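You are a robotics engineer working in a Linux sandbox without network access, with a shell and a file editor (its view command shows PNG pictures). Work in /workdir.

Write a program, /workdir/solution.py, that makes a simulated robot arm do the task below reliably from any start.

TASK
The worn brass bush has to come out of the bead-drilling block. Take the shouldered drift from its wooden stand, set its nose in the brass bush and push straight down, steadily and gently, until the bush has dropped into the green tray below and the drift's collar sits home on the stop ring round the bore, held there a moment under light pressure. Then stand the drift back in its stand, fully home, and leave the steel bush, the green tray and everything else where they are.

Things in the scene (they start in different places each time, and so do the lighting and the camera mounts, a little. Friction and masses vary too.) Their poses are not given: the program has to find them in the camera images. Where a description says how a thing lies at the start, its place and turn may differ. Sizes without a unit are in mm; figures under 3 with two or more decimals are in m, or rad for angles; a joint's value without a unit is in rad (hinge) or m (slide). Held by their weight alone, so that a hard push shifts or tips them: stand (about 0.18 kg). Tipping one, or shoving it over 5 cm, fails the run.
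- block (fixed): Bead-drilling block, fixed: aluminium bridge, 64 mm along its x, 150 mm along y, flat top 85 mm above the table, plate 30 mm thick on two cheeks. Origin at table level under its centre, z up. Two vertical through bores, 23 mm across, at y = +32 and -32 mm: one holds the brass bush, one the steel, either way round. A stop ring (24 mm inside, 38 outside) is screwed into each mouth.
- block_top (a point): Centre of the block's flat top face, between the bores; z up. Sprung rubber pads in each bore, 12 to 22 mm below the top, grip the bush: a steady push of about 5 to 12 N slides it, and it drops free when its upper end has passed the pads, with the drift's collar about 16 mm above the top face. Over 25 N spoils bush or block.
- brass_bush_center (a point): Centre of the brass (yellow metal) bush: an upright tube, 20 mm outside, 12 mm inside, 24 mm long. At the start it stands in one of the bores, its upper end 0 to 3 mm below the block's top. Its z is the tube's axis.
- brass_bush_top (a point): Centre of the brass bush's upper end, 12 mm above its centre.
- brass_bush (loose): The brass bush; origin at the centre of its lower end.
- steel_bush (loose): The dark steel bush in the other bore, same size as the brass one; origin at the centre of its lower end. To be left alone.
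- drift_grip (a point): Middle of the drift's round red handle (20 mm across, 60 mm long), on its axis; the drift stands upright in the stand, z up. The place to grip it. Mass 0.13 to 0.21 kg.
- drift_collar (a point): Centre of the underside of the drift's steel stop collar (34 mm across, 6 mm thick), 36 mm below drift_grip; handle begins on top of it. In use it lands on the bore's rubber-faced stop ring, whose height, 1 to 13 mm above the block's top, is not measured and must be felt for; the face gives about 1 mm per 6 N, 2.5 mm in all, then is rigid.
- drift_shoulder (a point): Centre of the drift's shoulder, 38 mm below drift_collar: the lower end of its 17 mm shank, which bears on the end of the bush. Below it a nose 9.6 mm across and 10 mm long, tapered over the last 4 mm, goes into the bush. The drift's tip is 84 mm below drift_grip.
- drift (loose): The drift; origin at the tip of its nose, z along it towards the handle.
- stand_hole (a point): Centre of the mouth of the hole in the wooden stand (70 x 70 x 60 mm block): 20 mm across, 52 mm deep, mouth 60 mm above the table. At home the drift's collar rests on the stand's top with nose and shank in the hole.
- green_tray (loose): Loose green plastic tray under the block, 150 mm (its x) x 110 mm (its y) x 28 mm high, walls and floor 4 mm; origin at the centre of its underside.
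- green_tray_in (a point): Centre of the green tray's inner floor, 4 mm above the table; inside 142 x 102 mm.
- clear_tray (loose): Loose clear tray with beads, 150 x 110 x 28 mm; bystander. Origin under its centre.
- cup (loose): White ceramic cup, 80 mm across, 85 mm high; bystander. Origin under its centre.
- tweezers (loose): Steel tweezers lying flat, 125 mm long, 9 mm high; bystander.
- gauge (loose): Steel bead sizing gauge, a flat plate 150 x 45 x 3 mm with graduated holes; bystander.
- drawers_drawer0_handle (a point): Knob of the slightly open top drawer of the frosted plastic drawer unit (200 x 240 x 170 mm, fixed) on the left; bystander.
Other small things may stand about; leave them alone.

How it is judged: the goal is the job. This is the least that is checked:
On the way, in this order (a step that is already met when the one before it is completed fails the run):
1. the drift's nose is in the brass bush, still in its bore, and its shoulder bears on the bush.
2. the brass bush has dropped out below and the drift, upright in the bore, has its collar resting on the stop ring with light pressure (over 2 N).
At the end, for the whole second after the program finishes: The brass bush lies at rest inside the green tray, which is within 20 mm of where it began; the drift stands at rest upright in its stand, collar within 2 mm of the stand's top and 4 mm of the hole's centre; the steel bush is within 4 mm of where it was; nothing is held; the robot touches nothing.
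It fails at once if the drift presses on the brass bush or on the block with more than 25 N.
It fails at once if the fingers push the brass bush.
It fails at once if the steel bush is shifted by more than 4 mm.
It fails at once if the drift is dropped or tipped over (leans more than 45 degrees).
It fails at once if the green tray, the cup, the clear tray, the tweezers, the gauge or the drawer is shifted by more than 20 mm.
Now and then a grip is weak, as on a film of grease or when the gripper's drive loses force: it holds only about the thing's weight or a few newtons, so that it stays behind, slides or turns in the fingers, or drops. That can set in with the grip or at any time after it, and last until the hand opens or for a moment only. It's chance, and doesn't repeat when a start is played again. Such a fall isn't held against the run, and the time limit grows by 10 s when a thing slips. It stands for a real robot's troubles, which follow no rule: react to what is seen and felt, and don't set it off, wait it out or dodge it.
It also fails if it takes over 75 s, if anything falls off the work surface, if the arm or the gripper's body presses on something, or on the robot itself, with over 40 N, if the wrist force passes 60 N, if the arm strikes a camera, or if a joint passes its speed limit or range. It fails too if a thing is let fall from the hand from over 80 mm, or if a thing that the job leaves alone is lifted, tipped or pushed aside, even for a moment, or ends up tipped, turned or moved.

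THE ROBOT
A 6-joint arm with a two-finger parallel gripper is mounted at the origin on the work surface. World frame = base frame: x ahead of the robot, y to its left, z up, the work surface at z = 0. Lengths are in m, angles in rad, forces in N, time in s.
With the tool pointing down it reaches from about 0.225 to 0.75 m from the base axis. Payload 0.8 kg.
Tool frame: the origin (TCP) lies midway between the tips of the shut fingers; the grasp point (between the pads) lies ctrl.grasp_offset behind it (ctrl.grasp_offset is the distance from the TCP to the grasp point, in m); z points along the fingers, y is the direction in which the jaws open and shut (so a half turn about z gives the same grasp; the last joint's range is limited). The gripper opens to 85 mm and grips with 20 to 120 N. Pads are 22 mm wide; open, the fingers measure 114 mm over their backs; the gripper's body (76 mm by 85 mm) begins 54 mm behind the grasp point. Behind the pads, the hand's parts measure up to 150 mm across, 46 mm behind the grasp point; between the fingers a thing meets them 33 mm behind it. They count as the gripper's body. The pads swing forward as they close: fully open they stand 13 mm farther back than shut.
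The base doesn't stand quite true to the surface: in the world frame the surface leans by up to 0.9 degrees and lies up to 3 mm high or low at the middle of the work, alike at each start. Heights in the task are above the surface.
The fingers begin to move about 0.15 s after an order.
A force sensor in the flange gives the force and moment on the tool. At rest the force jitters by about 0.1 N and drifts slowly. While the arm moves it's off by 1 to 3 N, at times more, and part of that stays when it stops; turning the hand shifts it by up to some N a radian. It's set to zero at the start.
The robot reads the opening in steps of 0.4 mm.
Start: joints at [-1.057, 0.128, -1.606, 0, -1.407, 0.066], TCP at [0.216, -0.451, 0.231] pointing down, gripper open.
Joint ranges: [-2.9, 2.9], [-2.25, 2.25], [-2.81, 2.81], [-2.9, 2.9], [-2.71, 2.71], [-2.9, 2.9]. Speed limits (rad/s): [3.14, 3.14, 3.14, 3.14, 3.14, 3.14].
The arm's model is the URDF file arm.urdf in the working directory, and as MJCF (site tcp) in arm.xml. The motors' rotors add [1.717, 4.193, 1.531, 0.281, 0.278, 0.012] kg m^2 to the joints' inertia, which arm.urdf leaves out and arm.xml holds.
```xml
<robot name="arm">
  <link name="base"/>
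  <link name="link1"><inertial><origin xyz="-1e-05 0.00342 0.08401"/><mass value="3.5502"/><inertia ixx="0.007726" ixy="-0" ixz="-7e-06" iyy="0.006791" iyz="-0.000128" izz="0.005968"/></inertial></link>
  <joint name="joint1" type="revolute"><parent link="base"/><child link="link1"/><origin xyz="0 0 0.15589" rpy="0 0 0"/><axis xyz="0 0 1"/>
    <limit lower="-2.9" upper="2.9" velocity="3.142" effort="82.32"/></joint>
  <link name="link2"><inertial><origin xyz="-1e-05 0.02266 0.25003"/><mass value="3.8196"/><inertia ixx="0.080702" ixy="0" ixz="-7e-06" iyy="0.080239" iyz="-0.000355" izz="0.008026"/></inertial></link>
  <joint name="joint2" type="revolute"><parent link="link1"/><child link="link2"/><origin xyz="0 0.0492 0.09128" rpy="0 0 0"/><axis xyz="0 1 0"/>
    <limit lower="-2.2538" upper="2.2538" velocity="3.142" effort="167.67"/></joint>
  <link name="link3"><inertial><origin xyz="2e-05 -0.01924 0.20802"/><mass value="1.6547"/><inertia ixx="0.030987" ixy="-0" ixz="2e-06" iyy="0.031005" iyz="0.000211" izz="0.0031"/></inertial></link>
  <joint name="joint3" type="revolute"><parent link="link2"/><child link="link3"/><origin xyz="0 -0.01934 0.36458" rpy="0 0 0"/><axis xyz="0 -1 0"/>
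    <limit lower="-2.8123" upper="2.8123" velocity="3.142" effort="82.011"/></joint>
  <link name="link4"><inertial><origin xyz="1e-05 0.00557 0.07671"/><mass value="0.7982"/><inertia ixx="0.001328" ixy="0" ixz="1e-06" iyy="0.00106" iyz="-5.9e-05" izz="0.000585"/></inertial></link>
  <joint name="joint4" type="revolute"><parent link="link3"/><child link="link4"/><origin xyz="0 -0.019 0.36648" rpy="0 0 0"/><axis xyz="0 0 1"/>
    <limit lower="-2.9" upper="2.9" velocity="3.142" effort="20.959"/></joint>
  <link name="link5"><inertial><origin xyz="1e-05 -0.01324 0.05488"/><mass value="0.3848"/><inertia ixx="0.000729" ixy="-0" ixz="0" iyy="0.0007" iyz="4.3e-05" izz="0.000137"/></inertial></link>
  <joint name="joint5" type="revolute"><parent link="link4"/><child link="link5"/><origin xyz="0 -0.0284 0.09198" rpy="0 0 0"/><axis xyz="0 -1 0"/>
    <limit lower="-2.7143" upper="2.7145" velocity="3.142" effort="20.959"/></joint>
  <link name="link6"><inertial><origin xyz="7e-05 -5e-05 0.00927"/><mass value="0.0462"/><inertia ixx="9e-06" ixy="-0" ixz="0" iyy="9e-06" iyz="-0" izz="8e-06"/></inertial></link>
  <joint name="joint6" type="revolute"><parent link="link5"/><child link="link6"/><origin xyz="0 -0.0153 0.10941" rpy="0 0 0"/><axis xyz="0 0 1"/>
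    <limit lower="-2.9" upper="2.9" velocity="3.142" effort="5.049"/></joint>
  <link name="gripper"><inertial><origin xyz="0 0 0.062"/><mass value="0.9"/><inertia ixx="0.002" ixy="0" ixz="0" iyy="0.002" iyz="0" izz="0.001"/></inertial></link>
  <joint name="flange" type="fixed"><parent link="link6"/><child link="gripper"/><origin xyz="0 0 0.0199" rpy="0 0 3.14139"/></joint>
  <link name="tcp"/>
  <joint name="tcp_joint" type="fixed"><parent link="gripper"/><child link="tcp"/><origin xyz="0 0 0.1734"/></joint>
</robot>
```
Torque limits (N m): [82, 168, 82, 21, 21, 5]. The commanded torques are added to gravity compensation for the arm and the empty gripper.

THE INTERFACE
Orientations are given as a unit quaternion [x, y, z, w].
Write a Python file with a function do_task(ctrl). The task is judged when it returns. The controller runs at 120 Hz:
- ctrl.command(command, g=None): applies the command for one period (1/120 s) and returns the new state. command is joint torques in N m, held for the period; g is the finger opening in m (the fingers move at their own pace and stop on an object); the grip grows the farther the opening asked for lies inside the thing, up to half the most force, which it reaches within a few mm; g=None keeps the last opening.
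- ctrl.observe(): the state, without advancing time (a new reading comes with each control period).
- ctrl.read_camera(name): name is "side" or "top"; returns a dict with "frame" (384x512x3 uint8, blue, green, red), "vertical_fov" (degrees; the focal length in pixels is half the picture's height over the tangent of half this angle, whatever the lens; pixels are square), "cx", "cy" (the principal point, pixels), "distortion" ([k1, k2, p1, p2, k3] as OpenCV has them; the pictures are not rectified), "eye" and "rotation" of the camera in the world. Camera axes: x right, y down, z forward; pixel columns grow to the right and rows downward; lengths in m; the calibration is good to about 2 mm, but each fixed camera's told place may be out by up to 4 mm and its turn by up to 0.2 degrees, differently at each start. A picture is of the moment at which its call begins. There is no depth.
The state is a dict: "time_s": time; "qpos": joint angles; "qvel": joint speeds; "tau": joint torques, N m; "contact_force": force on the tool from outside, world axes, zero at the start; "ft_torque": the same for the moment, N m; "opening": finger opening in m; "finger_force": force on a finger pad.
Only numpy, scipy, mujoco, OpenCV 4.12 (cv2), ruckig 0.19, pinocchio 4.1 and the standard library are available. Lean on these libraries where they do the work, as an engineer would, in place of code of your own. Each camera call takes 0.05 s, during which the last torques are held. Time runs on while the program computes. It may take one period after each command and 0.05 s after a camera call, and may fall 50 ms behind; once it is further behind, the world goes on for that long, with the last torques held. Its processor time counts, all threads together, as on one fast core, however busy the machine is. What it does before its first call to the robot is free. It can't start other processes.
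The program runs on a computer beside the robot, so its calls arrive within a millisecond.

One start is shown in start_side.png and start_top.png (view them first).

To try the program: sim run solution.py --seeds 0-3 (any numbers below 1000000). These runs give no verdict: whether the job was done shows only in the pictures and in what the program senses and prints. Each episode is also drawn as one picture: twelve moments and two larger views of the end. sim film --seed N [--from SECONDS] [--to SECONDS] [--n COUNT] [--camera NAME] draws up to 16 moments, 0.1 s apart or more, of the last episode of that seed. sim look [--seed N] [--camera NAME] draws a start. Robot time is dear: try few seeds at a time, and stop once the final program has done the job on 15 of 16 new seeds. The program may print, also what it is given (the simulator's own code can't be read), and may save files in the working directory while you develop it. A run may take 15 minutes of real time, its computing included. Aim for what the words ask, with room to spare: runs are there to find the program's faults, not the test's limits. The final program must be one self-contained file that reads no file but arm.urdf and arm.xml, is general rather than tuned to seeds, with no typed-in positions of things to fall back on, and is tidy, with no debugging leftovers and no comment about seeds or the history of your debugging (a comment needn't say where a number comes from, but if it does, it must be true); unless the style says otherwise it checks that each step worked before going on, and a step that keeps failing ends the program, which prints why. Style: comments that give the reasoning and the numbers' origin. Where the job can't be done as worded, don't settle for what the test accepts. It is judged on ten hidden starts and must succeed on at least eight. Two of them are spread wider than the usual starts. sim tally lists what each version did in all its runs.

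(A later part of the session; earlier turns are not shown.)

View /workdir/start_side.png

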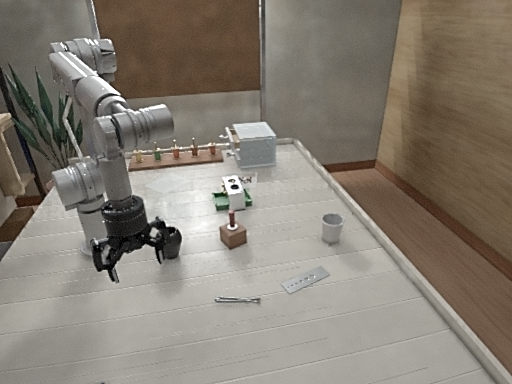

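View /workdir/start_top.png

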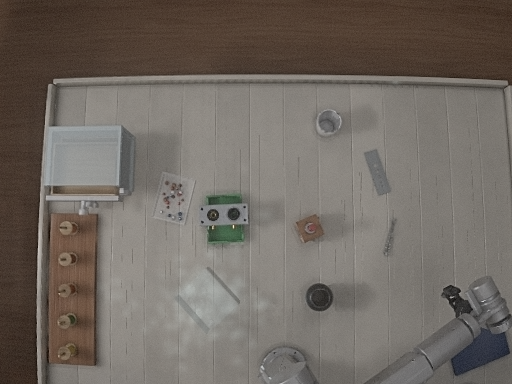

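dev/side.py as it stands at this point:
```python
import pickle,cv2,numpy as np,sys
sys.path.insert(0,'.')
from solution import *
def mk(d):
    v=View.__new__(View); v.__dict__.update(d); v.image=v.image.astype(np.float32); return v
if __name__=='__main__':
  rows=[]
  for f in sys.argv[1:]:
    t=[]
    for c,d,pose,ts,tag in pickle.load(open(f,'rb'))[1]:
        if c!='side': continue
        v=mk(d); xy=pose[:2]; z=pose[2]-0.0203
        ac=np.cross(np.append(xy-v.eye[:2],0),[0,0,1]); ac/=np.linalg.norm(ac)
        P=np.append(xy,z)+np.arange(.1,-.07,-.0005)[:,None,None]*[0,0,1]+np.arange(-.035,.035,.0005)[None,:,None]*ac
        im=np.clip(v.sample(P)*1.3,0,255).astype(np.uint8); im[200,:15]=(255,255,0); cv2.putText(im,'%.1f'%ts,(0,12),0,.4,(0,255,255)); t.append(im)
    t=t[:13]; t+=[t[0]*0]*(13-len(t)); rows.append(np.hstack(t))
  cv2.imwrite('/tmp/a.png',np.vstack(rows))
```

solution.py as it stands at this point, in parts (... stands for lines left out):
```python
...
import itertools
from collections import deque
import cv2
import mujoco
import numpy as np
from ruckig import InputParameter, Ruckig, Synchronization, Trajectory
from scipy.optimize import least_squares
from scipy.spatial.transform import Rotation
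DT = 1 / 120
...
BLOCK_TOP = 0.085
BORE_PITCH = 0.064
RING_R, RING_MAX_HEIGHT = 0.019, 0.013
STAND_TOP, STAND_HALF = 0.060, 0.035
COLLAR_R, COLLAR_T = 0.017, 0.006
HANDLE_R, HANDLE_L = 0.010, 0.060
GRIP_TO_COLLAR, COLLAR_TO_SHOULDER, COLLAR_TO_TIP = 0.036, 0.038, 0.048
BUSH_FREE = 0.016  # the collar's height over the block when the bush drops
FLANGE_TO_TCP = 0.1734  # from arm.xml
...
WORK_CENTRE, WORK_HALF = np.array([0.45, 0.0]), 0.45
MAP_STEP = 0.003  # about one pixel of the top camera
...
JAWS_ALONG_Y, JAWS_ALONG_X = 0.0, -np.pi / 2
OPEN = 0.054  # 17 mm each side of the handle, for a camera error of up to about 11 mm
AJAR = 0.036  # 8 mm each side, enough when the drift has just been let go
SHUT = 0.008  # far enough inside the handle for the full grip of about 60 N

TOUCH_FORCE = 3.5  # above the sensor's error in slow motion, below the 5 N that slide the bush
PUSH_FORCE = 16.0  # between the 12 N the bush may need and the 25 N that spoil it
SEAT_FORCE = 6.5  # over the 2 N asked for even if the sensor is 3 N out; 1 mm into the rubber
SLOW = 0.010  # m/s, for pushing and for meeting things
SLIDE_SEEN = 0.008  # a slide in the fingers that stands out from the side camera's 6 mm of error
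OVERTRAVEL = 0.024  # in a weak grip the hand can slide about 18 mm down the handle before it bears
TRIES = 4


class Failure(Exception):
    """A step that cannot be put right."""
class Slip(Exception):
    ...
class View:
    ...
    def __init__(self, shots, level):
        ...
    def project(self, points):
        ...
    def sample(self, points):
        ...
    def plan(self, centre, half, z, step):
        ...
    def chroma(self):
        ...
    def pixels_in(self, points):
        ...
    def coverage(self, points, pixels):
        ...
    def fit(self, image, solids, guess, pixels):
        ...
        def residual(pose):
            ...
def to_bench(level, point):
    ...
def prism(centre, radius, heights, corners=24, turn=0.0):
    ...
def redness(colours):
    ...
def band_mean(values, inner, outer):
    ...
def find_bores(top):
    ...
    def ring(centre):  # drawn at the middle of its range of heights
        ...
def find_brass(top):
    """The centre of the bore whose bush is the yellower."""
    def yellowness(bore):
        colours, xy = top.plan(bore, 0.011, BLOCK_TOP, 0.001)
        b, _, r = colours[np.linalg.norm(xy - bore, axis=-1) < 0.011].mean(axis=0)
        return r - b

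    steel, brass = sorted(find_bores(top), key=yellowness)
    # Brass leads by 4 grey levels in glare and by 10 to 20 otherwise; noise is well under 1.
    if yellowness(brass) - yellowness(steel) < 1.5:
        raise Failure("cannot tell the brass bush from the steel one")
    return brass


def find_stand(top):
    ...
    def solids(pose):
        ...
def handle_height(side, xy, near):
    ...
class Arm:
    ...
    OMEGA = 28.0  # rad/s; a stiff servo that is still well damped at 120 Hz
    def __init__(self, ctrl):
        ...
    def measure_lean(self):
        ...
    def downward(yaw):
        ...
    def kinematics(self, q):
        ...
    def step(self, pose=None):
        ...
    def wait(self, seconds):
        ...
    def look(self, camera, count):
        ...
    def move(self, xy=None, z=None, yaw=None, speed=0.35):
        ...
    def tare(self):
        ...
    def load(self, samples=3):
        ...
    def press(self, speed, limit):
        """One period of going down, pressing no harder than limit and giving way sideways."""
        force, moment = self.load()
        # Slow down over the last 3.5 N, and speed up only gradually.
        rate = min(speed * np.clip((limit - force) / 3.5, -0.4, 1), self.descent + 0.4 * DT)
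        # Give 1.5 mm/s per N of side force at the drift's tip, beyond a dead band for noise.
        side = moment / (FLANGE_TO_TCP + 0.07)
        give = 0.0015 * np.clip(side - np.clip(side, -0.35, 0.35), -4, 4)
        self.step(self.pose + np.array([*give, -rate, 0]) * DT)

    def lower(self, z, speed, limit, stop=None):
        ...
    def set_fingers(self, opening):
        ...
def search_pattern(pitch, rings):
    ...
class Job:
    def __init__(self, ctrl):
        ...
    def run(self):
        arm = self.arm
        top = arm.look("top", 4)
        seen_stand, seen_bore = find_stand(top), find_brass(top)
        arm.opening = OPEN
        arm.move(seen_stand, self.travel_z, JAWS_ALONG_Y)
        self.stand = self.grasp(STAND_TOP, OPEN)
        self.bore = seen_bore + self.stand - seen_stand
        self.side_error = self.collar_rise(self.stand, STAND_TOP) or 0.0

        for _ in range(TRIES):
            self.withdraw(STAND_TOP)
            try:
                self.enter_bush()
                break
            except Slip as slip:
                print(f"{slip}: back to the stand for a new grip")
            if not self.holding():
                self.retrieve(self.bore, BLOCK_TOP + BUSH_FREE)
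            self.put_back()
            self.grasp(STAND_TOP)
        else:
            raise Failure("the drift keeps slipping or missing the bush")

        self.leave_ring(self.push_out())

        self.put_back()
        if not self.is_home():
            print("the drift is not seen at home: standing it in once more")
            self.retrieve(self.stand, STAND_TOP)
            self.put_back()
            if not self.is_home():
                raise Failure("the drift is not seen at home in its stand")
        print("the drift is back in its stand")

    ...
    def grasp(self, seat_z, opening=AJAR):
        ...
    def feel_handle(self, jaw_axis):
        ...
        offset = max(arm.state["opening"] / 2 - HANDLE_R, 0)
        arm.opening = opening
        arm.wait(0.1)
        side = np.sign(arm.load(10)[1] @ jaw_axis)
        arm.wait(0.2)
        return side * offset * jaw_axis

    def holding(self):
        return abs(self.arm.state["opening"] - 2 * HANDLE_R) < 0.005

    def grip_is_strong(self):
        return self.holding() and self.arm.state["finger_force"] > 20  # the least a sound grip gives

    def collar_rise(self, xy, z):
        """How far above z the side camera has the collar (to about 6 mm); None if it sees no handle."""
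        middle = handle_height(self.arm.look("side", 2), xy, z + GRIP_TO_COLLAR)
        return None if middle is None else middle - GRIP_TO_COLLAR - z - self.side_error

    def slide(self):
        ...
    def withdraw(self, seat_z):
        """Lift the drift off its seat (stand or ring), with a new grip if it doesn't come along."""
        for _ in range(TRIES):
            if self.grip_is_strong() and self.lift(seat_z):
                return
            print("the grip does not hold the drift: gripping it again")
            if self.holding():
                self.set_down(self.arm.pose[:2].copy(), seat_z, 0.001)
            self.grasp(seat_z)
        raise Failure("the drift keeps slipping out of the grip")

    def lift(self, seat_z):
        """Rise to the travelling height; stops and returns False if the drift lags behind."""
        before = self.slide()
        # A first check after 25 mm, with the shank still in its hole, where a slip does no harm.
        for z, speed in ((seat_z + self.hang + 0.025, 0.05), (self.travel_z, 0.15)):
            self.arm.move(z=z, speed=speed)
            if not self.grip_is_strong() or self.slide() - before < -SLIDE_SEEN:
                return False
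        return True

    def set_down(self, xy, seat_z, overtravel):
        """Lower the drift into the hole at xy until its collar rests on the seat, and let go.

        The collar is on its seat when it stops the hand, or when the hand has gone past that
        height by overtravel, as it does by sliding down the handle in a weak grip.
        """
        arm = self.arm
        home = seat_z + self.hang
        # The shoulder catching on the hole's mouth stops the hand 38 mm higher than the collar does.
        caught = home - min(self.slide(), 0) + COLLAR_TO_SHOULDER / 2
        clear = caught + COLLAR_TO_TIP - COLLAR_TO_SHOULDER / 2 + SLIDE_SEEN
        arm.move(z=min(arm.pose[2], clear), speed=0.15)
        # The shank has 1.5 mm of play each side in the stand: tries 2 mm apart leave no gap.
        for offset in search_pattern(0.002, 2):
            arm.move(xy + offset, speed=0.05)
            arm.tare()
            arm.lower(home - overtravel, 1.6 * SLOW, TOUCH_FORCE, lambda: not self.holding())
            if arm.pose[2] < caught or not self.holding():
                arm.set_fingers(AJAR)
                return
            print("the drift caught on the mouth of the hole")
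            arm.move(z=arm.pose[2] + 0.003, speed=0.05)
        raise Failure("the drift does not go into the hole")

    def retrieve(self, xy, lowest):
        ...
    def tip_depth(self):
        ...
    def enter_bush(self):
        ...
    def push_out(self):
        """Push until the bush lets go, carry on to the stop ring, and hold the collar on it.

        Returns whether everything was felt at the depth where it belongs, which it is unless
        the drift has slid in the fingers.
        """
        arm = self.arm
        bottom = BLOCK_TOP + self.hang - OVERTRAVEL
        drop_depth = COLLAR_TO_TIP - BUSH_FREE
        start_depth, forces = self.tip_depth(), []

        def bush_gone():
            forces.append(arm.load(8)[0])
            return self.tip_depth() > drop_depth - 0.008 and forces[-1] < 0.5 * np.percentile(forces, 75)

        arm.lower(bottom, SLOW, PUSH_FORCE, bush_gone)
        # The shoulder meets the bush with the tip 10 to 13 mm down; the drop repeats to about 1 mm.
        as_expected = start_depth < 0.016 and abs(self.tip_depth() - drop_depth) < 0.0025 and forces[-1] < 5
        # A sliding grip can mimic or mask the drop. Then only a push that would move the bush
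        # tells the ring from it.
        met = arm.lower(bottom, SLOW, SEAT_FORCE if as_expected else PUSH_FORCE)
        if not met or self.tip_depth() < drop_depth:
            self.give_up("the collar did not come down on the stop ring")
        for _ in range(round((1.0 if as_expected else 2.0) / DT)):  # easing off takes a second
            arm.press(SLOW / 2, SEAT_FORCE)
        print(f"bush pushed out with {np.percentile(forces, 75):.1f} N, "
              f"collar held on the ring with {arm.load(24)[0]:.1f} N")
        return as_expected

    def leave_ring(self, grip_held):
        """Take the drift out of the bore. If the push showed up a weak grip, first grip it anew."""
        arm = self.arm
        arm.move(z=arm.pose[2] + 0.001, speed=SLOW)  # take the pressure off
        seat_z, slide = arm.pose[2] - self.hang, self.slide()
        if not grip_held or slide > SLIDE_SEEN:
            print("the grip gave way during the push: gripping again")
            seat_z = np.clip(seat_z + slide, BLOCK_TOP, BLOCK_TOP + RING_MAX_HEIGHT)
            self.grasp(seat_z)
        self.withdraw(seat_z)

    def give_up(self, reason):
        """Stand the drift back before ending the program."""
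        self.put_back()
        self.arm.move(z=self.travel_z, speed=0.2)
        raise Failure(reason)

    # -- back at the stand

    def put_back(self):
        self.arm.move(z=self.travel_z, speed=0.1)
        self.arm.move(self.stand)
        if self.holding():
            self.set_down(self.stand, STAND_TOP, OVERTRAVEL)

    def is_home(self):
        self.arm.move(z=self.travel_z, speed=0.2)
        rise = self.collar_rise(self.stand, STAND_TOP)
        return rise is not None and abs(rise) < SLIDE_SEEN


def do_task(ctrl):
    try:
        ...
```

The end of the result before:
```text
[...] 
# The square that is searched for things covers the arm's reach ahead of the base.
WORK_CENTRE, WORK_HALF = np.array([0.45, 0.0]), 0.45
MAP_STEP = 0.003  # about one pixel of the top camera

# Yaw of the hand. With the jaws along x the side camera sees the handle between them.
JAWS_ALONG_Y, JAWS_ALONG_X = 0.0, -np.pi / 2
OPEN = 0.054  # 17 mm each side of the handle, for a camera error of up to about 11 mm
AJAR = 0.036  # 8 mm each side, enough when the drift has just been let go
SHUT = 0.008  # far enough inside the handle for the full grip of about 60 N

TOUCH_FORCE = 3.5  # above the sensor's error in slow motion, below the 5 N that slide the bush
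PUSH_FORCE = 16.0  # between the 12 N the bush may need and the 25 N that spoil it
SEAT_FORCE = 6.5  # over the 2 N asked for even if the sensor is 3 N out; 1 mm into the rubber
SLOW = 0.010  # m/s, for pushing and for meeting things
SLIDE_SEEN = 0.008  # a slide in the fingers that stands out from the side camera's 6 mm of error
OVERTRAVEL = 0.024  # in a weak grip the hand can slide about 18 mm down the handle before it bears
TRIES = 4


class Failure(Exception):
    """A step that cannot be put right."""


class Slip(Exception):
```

```bash
cd /workdir; python3 - <<'E'
s=open('solution.py').read()
def rep(a,b):
    global s
    assert s.count(a)==1,a
    s=s.replace(a,b)
rep('''        # A sliding grip can mimic or mask the drop. Then only a push that would move the bush
        # tells the ring from it.
        met = arm.lower(bottom, SLOW, SEAT_FORCE if as_expected else PUSH_FORCE)
''','''        # A sliding grip can mimic or mask the drop. Then only a push that would move the bush
        # tells the ring from it, made slowly because the ring turns rigid at that force.
        met = arm.lower(bottom, SLOW, SEAT_FORCE) if as_expected else arm.lower(bottom, SLOW / 2, PUSH_FORCE)
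''')
rep('''        for _ in range(TRIES):
            if self.grip_is_strong() and self.lift(seat_z):
''','''        for attempt in range(TRIES):
            # A small lag that shows again with a fresh grip is the camera's error, not a slide.
            if self.grip_is_strong() and self.lift(seat_z, 2 * SLIDE_SEEN if attempt else SLIDE_SEEN):
''')
rep('''    def lift(self, seat_z):
        """Rise to the travelling height; stops and returns False if the drift lags behind."""''','''    def lift(self, seat_z, lag):
        """Rise to the travelling height; stops and returns False if the drift stays behind by over lag."""''')
rep("self.slide() - before < -SLIDE_SEEN","before - self.slide() > lag")
rep('''        # The shoulder catching on the hole's mouth stops the hand 38 mm higher than the collar does.
        caught = home - min(self.slide(), 0) + COLLAR_TO_SHOULDER / 2
        clear = caught + COLLAR_TO_TIP - COLLAR_TO_SHOULDER / 2 + SLIDE_SEEN
        arm.move(z=min(arm.pose[2], clear), speed=0.15)
''','''        landing = home - min(self.slide(), 0)  # higher, if the drift has slid down in the fingers
        # The shoulder catching on the hole's mouth stops the hand 38 mm higher than the collar does.
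        caught = landing + COLLAR_TO_SHOULDER / 2
        arm.move(z=min(arm.pose[2], landing + COLLAR_TO_TIP + SLIDE_SEEN), speed=0.15)
''')
rep("going down, pressing no harder than limit and giving way sideways.","going down, backing off above the force limit and giving way sideways.")
rep("# Brass leads by 4 grey levels in glare and by 10 to 20 otherwise; noise is well under 1.","# Brass usually leads by 10 to 20 grey levels, in glare by as few as 4; noise is well under 1.")
rep('''    def put_back(self):
''','''    def put_back(self):
        """Carry the drift to the stand and leave it there."""
''')
rep('''    def is_home(self):
''','''    def is_home(self):
        """Take the hand away and see whether the drift stands in the stand at its first height."""
''')
rep('''    def holding(self):
''','''    def holding(self):
        """Whether the fingers are stopped at the handle's width."""
''')
open('solution.py','w').write(s)
E
sim run solution.py --seeds 200-203; sim run solution.py --seeds 204-207
```

```text
seed 200: ran (38.87 s, 0.35 s of it while the program computed)
  peaks (forces smoothed over 0.04 s; joint_speed as a share of its limit): {'wrist_N': 6.68, 'joint_speed': 0.5}
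  printed:
    bush pushed out with 8.1 N, collar held on the ring with 6.4 N
    the drift is back in its stand
seed 201: ran (40.96 s, 0.38 s of it while the program computed)
  peaks (forces smoothed over 0.04 s; joint_speed as a share of its limit): {'wrist_N': 7.94, 'joint_speed': 0.5}
  printed:
    bush pushed out with 9.1 N, collar held on the ring with 6.0 N
    the drift is back in its stand
seed 202: ran (39.43 s, 0.37 s of it while the program computed)
  peaks (forces smoothed over 0.04 s; joint_speed as a share of its limit): {'wrist_N': 6.69, 'joint_speed': 0.5}
  printed:
    bush pushed out with 6.7 N, collar held on the ring with 6.0 N
    the drift is back in its stand
seed 203: ran (38.69 s, 0.39 s of it while the program computed)
  peaks (forces smoothed over 0.04 s; joint_speed as a share of its limit): {'wrist_N': 9.76, 'joint_speed': 0.5}
  printed:
    bush pushed out with 11.3 N, collar held on the ring with 5.6 N
    the drift is back in its stand
seed 200 drawn, picture: /workdir/pics/film_30_200.png
seed 201 drawn, picture: /workdir/pics/film_30_201.png
seed 202 drawn, picture: /workdir/pics/film_30_202.png
seed 203 drawn, picture: /workdir/pics/film_30_203.png
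4 run
seed 204: ran (50.26 s, 0.28 s of it while the program computed)
  peaks (forces smoothed over 0.04 s; joint_speed as a share of its limit): {'wrist_N': 17.34, 'joint_speed': 0.5}
  printed:
    bush pushed out with 12.5 N, collar held on the ring with 6.2 N
    the grip gave way during the push: gripping again
    the drift is back in its stand
seed 205: ran (70.49 s, 0.4 s of it while the program computed)
  peaks (forces smoothed over 0.04 s; joint_speed as a share of its limit): {'wrist_N': 6.25, 'joint_speed': 0.5}
  printed:
    bush pushed out with 7.2 N, collar held on the ring with 6.2 N
    the grip does not hold the drift: gripping it again
    the grip does not hold the drift: gripping it again
    the drift is back in its stand
seed 206: ran (41.07 s, 0.4 s of it while the program computed)
  peaks (forces smoothed over 0.04 s; joint_speed as a share of its limit): {'wrist_N': 8.08, 'joint_speed': 0.5}
  printed:
    bush pushed out with 10.1 N, collar held on the ring with 6.4 N
    the drift is back in its stand
seed 207: ran (38.98 s, 0.33 s of it while the program computed)
  peaks (forces smoothed over 0.04 s; joint_speed as a share of its limit): {'wrist_N': 7.35, 'joint_speed': 0.5}
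  printed:
    bush pushed out with 9.0 N, collar held on the ring with 6.5 N
    the drift is back in its stand
seed 204 drawn, picture: /workdir/pics/film_34_204.png
seed 205 drawn, picture: /workdir/pics/film_34_205.png
seed 206 drawn, picture: /workdir/pics/film_34_206.png
seed 207 drawn, picture: /workdir/pics/film_34_207.png
4 run
```

```bash
cd /workdir; sim film --seed 205 --from 26 --to 62 --n 16; sim film --seed 204 --from 22 --to 32 --n 8
```

View /workdir/pics/film_34_205.png

```text
picture: /workdir/pics/part_1_205.png
picture: /workdir/pics/part_2_204.png
```

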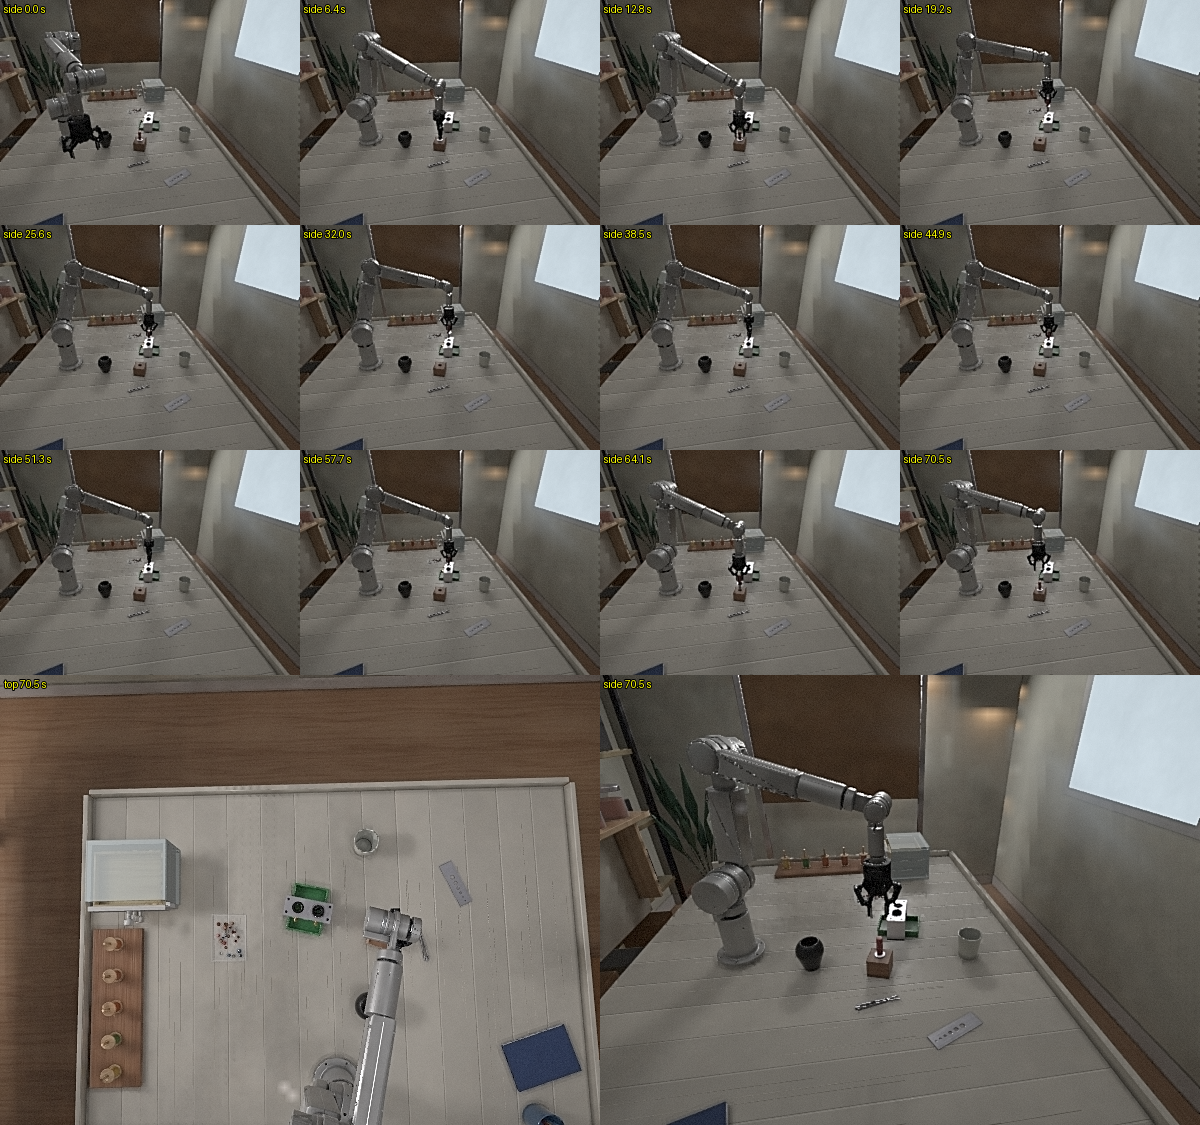

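```bash
cd /workdir; python3 dev/wrap.py; sim run dev/run.py --seeds 204-205 | tee /tmp/o; python3 dev/side.py $(grep -o 'dev/log.*pkl' /tmp/o)
```

View /tmp/a.png

```text
seed 204: ran (50.37 s, 0.39 s of it while the program computed)
  peaks (forces smoothed over 0.04 s; joint_speed as a share of its limit): {'wrist_N': 17.53, 'joint_speed': 0.5}
  printed:
      [8.4] feel_handle [0.  2.9] 
      [14.3] feel_handle [-2.5 -0. ] 
      [15.8] collar_rise -3.6 
      [16.0] collar_rise 0.1 
      [16.9] collar_rise 1.8 
      [18.1] collar_rise 2.0 
      [19.8] collar_rise 3.1 
      [23.6] enter_bush None d=12.9 off=[-0.1  0. ]
    bush pushed out with 12.4 N, collar held on the ring with 6.2 N
      [29.5] push_out 0.0 d=39.1 off=[0.2 0.3]
      [30.0] collar_rise 2.2 
    the grip gave way during the push: gripping again
      [33.8] feel_handle [-0.  -0.3] 
      [38.1] feel_handle [0.1 0. ] 
      [39.3] collar_rise 1.0 
      [40.2] collar_rise 1.2 
      [41.1] collar_rise 1.1 
      [42.8] collar_rise -0.2 
      [47.8] put_back None z=62.1 off=[-0.  0.]
      [48.9] collar_rise 2.0 
    the drift is back in its stand
    dev/log_225004010.pkl
seed 205: ran (56.86 s, 0.53 s of it while the program computed)
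  peaks (forces smoothed over 0.04 s; joint_speed as a share of its limit): {'wrist_N': 6.27, 'joint_speed': 0.5}
  printed:
      [8.3] feel_handle [-0. -4.] 
      [14.5] feel_handle [-0.7 -0. ] 
      [15.9] collar_rise -3.2 
      [16.2] collar_rise 0.6 
      [17.1] collar_rise 0.0 
      [18.2] collar_rise 2.0 
      [19.7] collar_rise -4.6 
      [23.4] enter_bush None d=11.6 off=[-0. -0.]
    bush pushed out with 7.6 N, collar held on the ring with 6.3 N
      [28.2] push_out 1000.0 d=47.1 off=[0.  0.1]
      [28.7] collar_rise 6.4 
      [28.9] collar_rise 7.1 
      [29.8] collar_rise 2.5 
      [30.8] collar_rise -4.7 
    the grip does not hold the drift: gripping it again
      [31.1] collar_rise -4.8 
      [40.2] feel_handle [0.  0.5] 
      [44.5] feel_handle [0.1 0. ] 
      [45.7] collar_rise 7.1 
      [46.6] collar_rise 1.1 
      [47.6] collar_rise -3.2 
      [49.1] collar_rise -0.1 
      [54.2] put_back None z=60.5 off=[-0.  0.]
      [55.4] collar_rise 1.4 
    the drift is back in its stand
    dev/log_225003678.pkl
seed 204 drawn, picture: /workdir/pics/film_36_204.png
seed 205 drawn, picture: /workdir/pics/film_36_205.png
2 run
```

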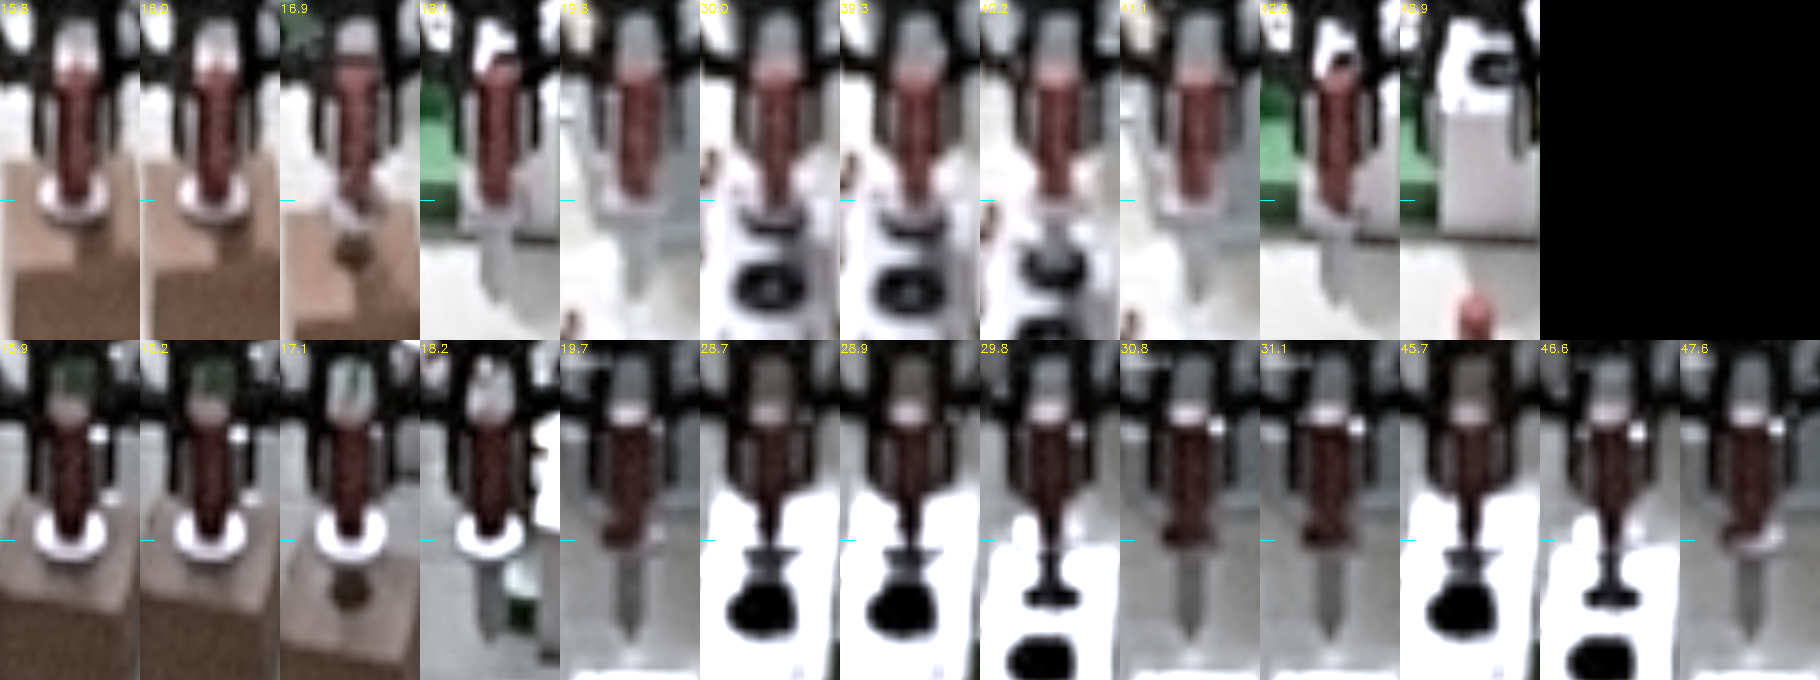

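```bash
cd /workdir; python3 - <<'E'
s=open('solution.py').read()
def rep(a,b):
    global s
    assert s.count(a)==1,a
    s=s.replace(a,b)
rep("        arm.lower(bottom, SLOW, PUSH_FORCE, bush_gone)\n","        stalled = arm.lower(bottom, SLOW, PUSH_FORCE, bush_gone)\n")
rep("as_expected = start_depth < 0.016 and abs(self.tip_depth() - drop_depth) < 0.0025 and forces[-1] < 5","as_expected = not stalled and start_depth < 0.016 and abs(self.tip_depth() - drop_depth) < 0.0025")
rep("        before = self.slide()\n","        before = min(self.slide(), 0)  # glare from the block can make a seated drift look high\n")
rep("if not grip_held or slide > SLIDE_SEEN:","if not grip_held or slide > 1.5 * SLIDE_SEEN:")
rep("a slide in the fingers that stands out from the side camera's 6 mm of error","the least slide in the fingers worth heeding: the side camera errs by up to 7 mm")
rep("(to about 6 mm)","(to about 7 mm)")
open('solution.py','w').write(s)
E
for r in 300-303 304-307; do sim run solution.py --seeds $r; done | grep -v 'printed:'
```

```text
seed 300: ran (40.19 s, 0.48 s of it while the program computed)
  peaks (forces smoothed over 0.04 s; joint_speed as a share of its limit): {'wrist_N': 6.23, 'joint_speed': 0.5}
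    bush pushed out with 7.1 N, collar held on the ring with 5.9 N
    the drift is back in its stand
seed 301: ran (39.13 s, 0.41 s of it while the program computed)
  peaks (forces smoothed over 0.04 s; joint_speed as a share of its limit): {'wrist_N': 8.6, 'joint_speed': 0.5}
    bush pushed out with 8.3 N, collar held on the ring with 6.4 N
    the drift is back in its stand
seed 302: ran (40.01 s, 0.42 s of it while the program computed)
  peaks (forces smoothed over 0.04 s; joint_speed as a share of its limit): {'wrist_N': 8.82, 'joint_speed': 0.5}
    bush pushed out with 10.2 N, collar held on the ring with 6.3 N
    the drift is back in its stand
seed 303: ran (40.58 s, 0.42 s of it while the program computed)
  peaks (forces smoothed over 0.04 s; joint_speed as a share of its limit): {'wrist_N': 8.01, 'joint_speed': 0.5}
    bush pushed out with 9.6 N, collar held on the ring with 6.6 N
    the drift is back in its stand
seed 300 drawn, picture: /workdir/pics/film_40_300.png
seed 301 drawn, picture: /workdir/pics/film_40_301.png
seed 302 drawn, picture: /workdir/pics/film_40_302.png
seed 303 drawn, picture: /workdir/pics/film_40_303.png
4 run
seed 304: ran (40.57 s, 0.34 s of it while the program computed)
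  peaks (forces smoothed over 0.04 s; joint_speed as a share of its limit): {'wrist_N': 10.31, 'joint_speed': 0.5}
    bush pushed out with 12.1 N, collar held on the ring with 6.1 N
    the drift is back in its stand
seed 305: ran (39.89 s, 0.38 s of it while the program computed)
  peaks (forces smoothed over 0.04 s; joint_speed as a share of its limit): {'wrist_N': 6.7, 'joint_speed': 0.5}
    bush pushed out with 8.4 N, collar held on the ring with 5.8 N
    the drift is back in its stand
seed 306: ran (39.7 s, 0.38 s of it while the program computed)
  peaks (forces smoothed over 0.04 s; joint_speed as a share of its limit): {'wrist_N': 9.84, 'joint_speed': 0.5}
    bush pushed out with 11.1 N, collar held on the ring with 5.8 N
    the drift is back in its stand
seed 307: ran (39.19 s, 0.38 s of it while the program computed)
  peaks (forces smoothed over 0.04 s; joint_speed as a share of its limit): {'wrist_N': 8.64, 'joint_speed': 0.5}
    bush pushed out with 10.1 N, collar held on the ring with 5.9 N
    the drift is back in its stand
seed 304 drawn, picture: /workdir/pics/film_44_304.png
seed 305 drawn, picture: /workdir/pics/film_44_305.png
seed 306 drawn, picture: /workdir/pics/film_44_306.png
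seed 307 drawn, picture: /workdir/pics/film_44_307.png
4 run
```

```bash
cd /workdir; for r in 308-311 312-315; do sim run solution.py --seeds $r; done | grep -v 'printed:\|drawn'; sim tally
python3 - <<'E'
import cv2,glob,numpy as np,subprocess,sys
sys.path.insert(0,'.')
T=[]
for s in range(300,316):
    f=cv2.imread(glob.glob(f'pics/film_*_{s}.png')[-1]); top=cv2.resize(f[675:1125,:600],(512,384),interpolation=cv2.INTER_AREA); side=cv2.resize(f[675:1125,600:],(512,384),interpolation=cv2.INTER_AREA)
    st={c:cv2.imread(subprocess.check_output(['sim','look','--seed',str(s),'--camera',c]).decode().split()[-1]) for c in('top','side')}
    g=st['top'].astype(int); m=(g[...,1]>1.3*np.maximum(g[...,0],g[...,2])); m[:,:130]=0; y,x=np.median(np.argwhere(m),0).astype(int)
    a=[cv2.resize(i[y-30:y+30,x-30:x+30],(200,200),interpolation=2) for i in(st['top'],top)]
    b=[cv2.resize(i[160:300,200:360],(229,200),interpolation=2) for i in(st['side'],side)]
    T.append(np.clip(np.hstack(a+b)*1.2,0,255).astype(np.uint8))
cv2.imwrite('/tmp/a.png',np.vstack([np.hstack(T[i:i+2]) for i in range(0,16,2)]))
E
```

View /tmp/a.png

```text
seed 308: ran (39.56 s, 0.33 s of it while the program computed)
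  peaks (forces smoothed over 0.04 s; joint_speed as a share of its limit): {'wrist_N': 10.17, 'joint_speed': 0.5}
    bush pushed out with 11.0 N, collar held on the ring with 6.3 N
    the drift is back in its stand
seed 309: ran (38.81 s, 0.33 s of it while the program computed)
  peaks (forces smoothed over 0.04 s; joint_speed as a share of its limit): {'wrist_N': 7.74, 'joint_speed': 0.5}
    bush pushed out with 10.4 N, collar held on the ring with 6.1 N
    the drift is back in its stand
seed 310: ran (53.29 s, 0.53 s of it while the program computed)
  peaks (forces smoothed over 0.04 s; joint_speed as a share of its limit): {'wrist_N': 18.35, 'joint_speed': 0.5}
    bush pushed out with 11.4 N, collar held on the ring with 6.1 N
    the grip gave way during the push: gripping again
    the drift is back in its stand
seed 311: ran (40.11 s, 0.35 s of it while the program computed)
  peaks (forces smoothed over 0.04 s; joint_speed as a share of its limit): {'wrist_N': 9.66, 'joint_speed': 0.5}
    bush pushed out with 10.1 N, collar held on the ring with 6.0 N
    the drift is back in its stand
4 run
seed 312: ran (38.6 s, 0.49 s of it while the program computed)
  peaks (forces smoothed over 0.04 s; joint_speed as a share of its limit): {'wrist_N': 6.72, 'joint_speed': 0.5}
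    bush pushed out with 8.9 N, collar held on the ring with 6.4 N
    the drift is back in its stand
seed 313: ran (38.63 s, 0.26 s of it while the program computed)
  peaks (forces smoothed over 0.04 s; joint_speed as a share of its limit): {'wrist_N': 8.41, 'joint_speed': 0.5}
    bush pushed out with 10.0 N, collar held on the ring with 6.2 N
    the drift is back in its stand
seed 314: ran (41.33 s, 0.48 s of it while the program computed)
  peaks (forces smoothed over 0.04 s; joint_speed as a share of its limit): {'wrist_N': 9.56, 'joint_speed': 0.5}
    bush pushed out with 11.2 N, collar held on the ring with 5.5 N
    the drift is back in its stand
seed 315: ran (40.09 s, 0.33 s of it while the program computed)
  peaks (forces smoothed over 0.04 s; joint_speed as a share of its limit): {'wrist_N': 7.73, 'joint_speed': 0.5}
    bush pushed out with 7.5 N, collar held on the ring with 6.3 N
    the drift is back in its stand
4 run
versions 1-4: 9 runs
version 5, dev/run.py: 4 runs, on seeds 1-4; peak wrist force 10 N, highest fall 24 mm, largest shift of a thing to be left alone 1 mm
version 6, dev/run.py: 6 runs, on seeds 5-10; peak wrist force 10 N, highest fall 24 mm, largest shift of a thing to be left alone 0 mm
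version 7, dev/runA.py: 1 runs, on seeds 10; peak wrist force 8 N, highest fall 16 mm, largest shift of a thing to be left alone 0 mm
version 8, dev/runB.py: 1 runs, on seeds 11; peak wrist force 9 N, highest fall 23 mm, largest shift of a thing to be left alone 0 mm
version 9, dev/runC.py: 1 runs, on seeds 12; peak wrist force 9 N, highest fall 18 mm, largest shift of a thing to be left alone 0 mm
version 10, dev/runA.py: 1 runs, on seeds 13; peak wrist force 9 N, highest fall 18 mm, largest shift of a thing to be left alone 1 mm
version 11, dev/runC.py: 1 runs, on seeds 14; peak wrist force 7 N, highest fall 17 mm, largest shift of a thing to be left alone 0 mm
version 12, dev/runA.py: 1 runs, on seeds 15; peak wrist force 18 N, highest fall 19 mm, largest shift of a thing to be left alone 0 mm
version 13, dev/runC.py: 1 runs, on seeds 16; peak wrist force 18 N, highest fall 20 mm, largest shift of a thing to be left alone 0 mm
version 14, solution.py: 8 runs, on seeds 200-207; peak wrist force 17 N, highest fall 24 mm, largest shift of a thing to be left alone 1 mm
version 15, dev/run.py: 2 runs, on seeds 204-205; peak wrist force 18 N, highest fall 24 mm, largest shift of a thing to be left alone 0 mm
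version 16, solution.py as it stands: 16 runs, on seeds 300-315; peak wrist force 18 N, highest fall 24 mm, largest shift of a thing to be left alone 1 mm
```

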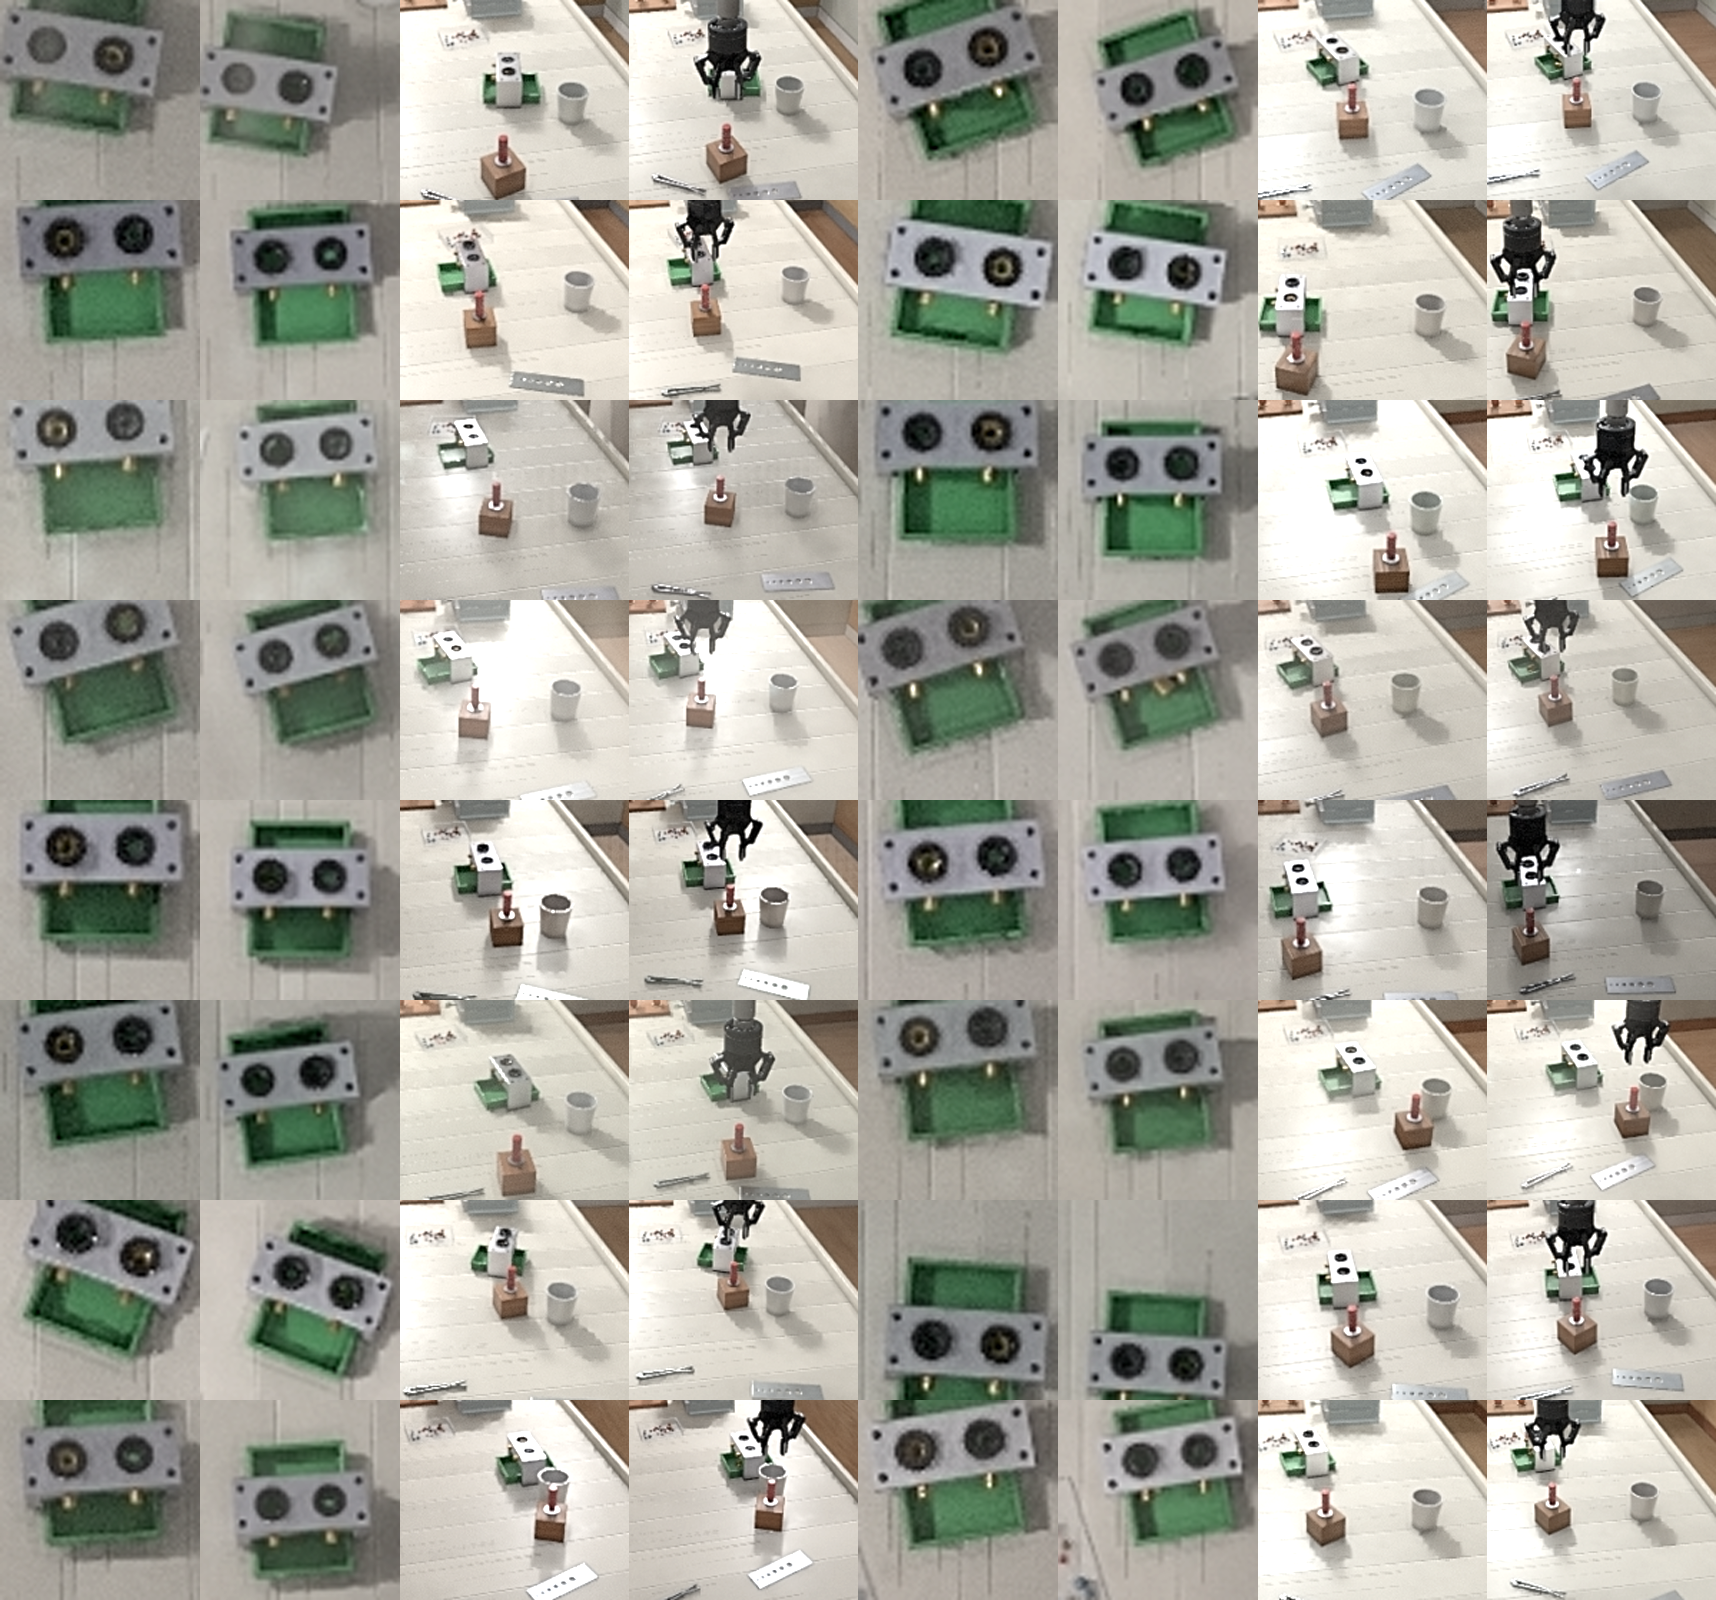

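```bash
cd /workdir; python3 - <<'E'
import ast,re
s=open('solution.py').read(); t=ast.parse(s)
names=[n.name for n in ast.walk(t) if isinstance(n,(ast.FunctionDef,ast.ClassDef))]+re.findall(r'\b[A-Z][A-Z_]{2,}\b',s)
print('used once:',{n for n in names if len(re.findall(r'\b'+n+r'\b',s))<2}, 'lines',s.count('\n'))
E
grep -n -i 'seed\|debug\|pickle\|open(' solution.py; sim tally | tail -1
```

```text
used once: {'BORDER_REPLICATE', 'BORDER_CONSTANT', 'do_task', 'INTER_LINEAR', 'PID'} lines 678
version 16, solution.py as it stands: 16 runs, on seeds 300-315; peak wrist force 18 N, highest fall 24 mm, largest shift of a thing to be left alone 1 mm
```

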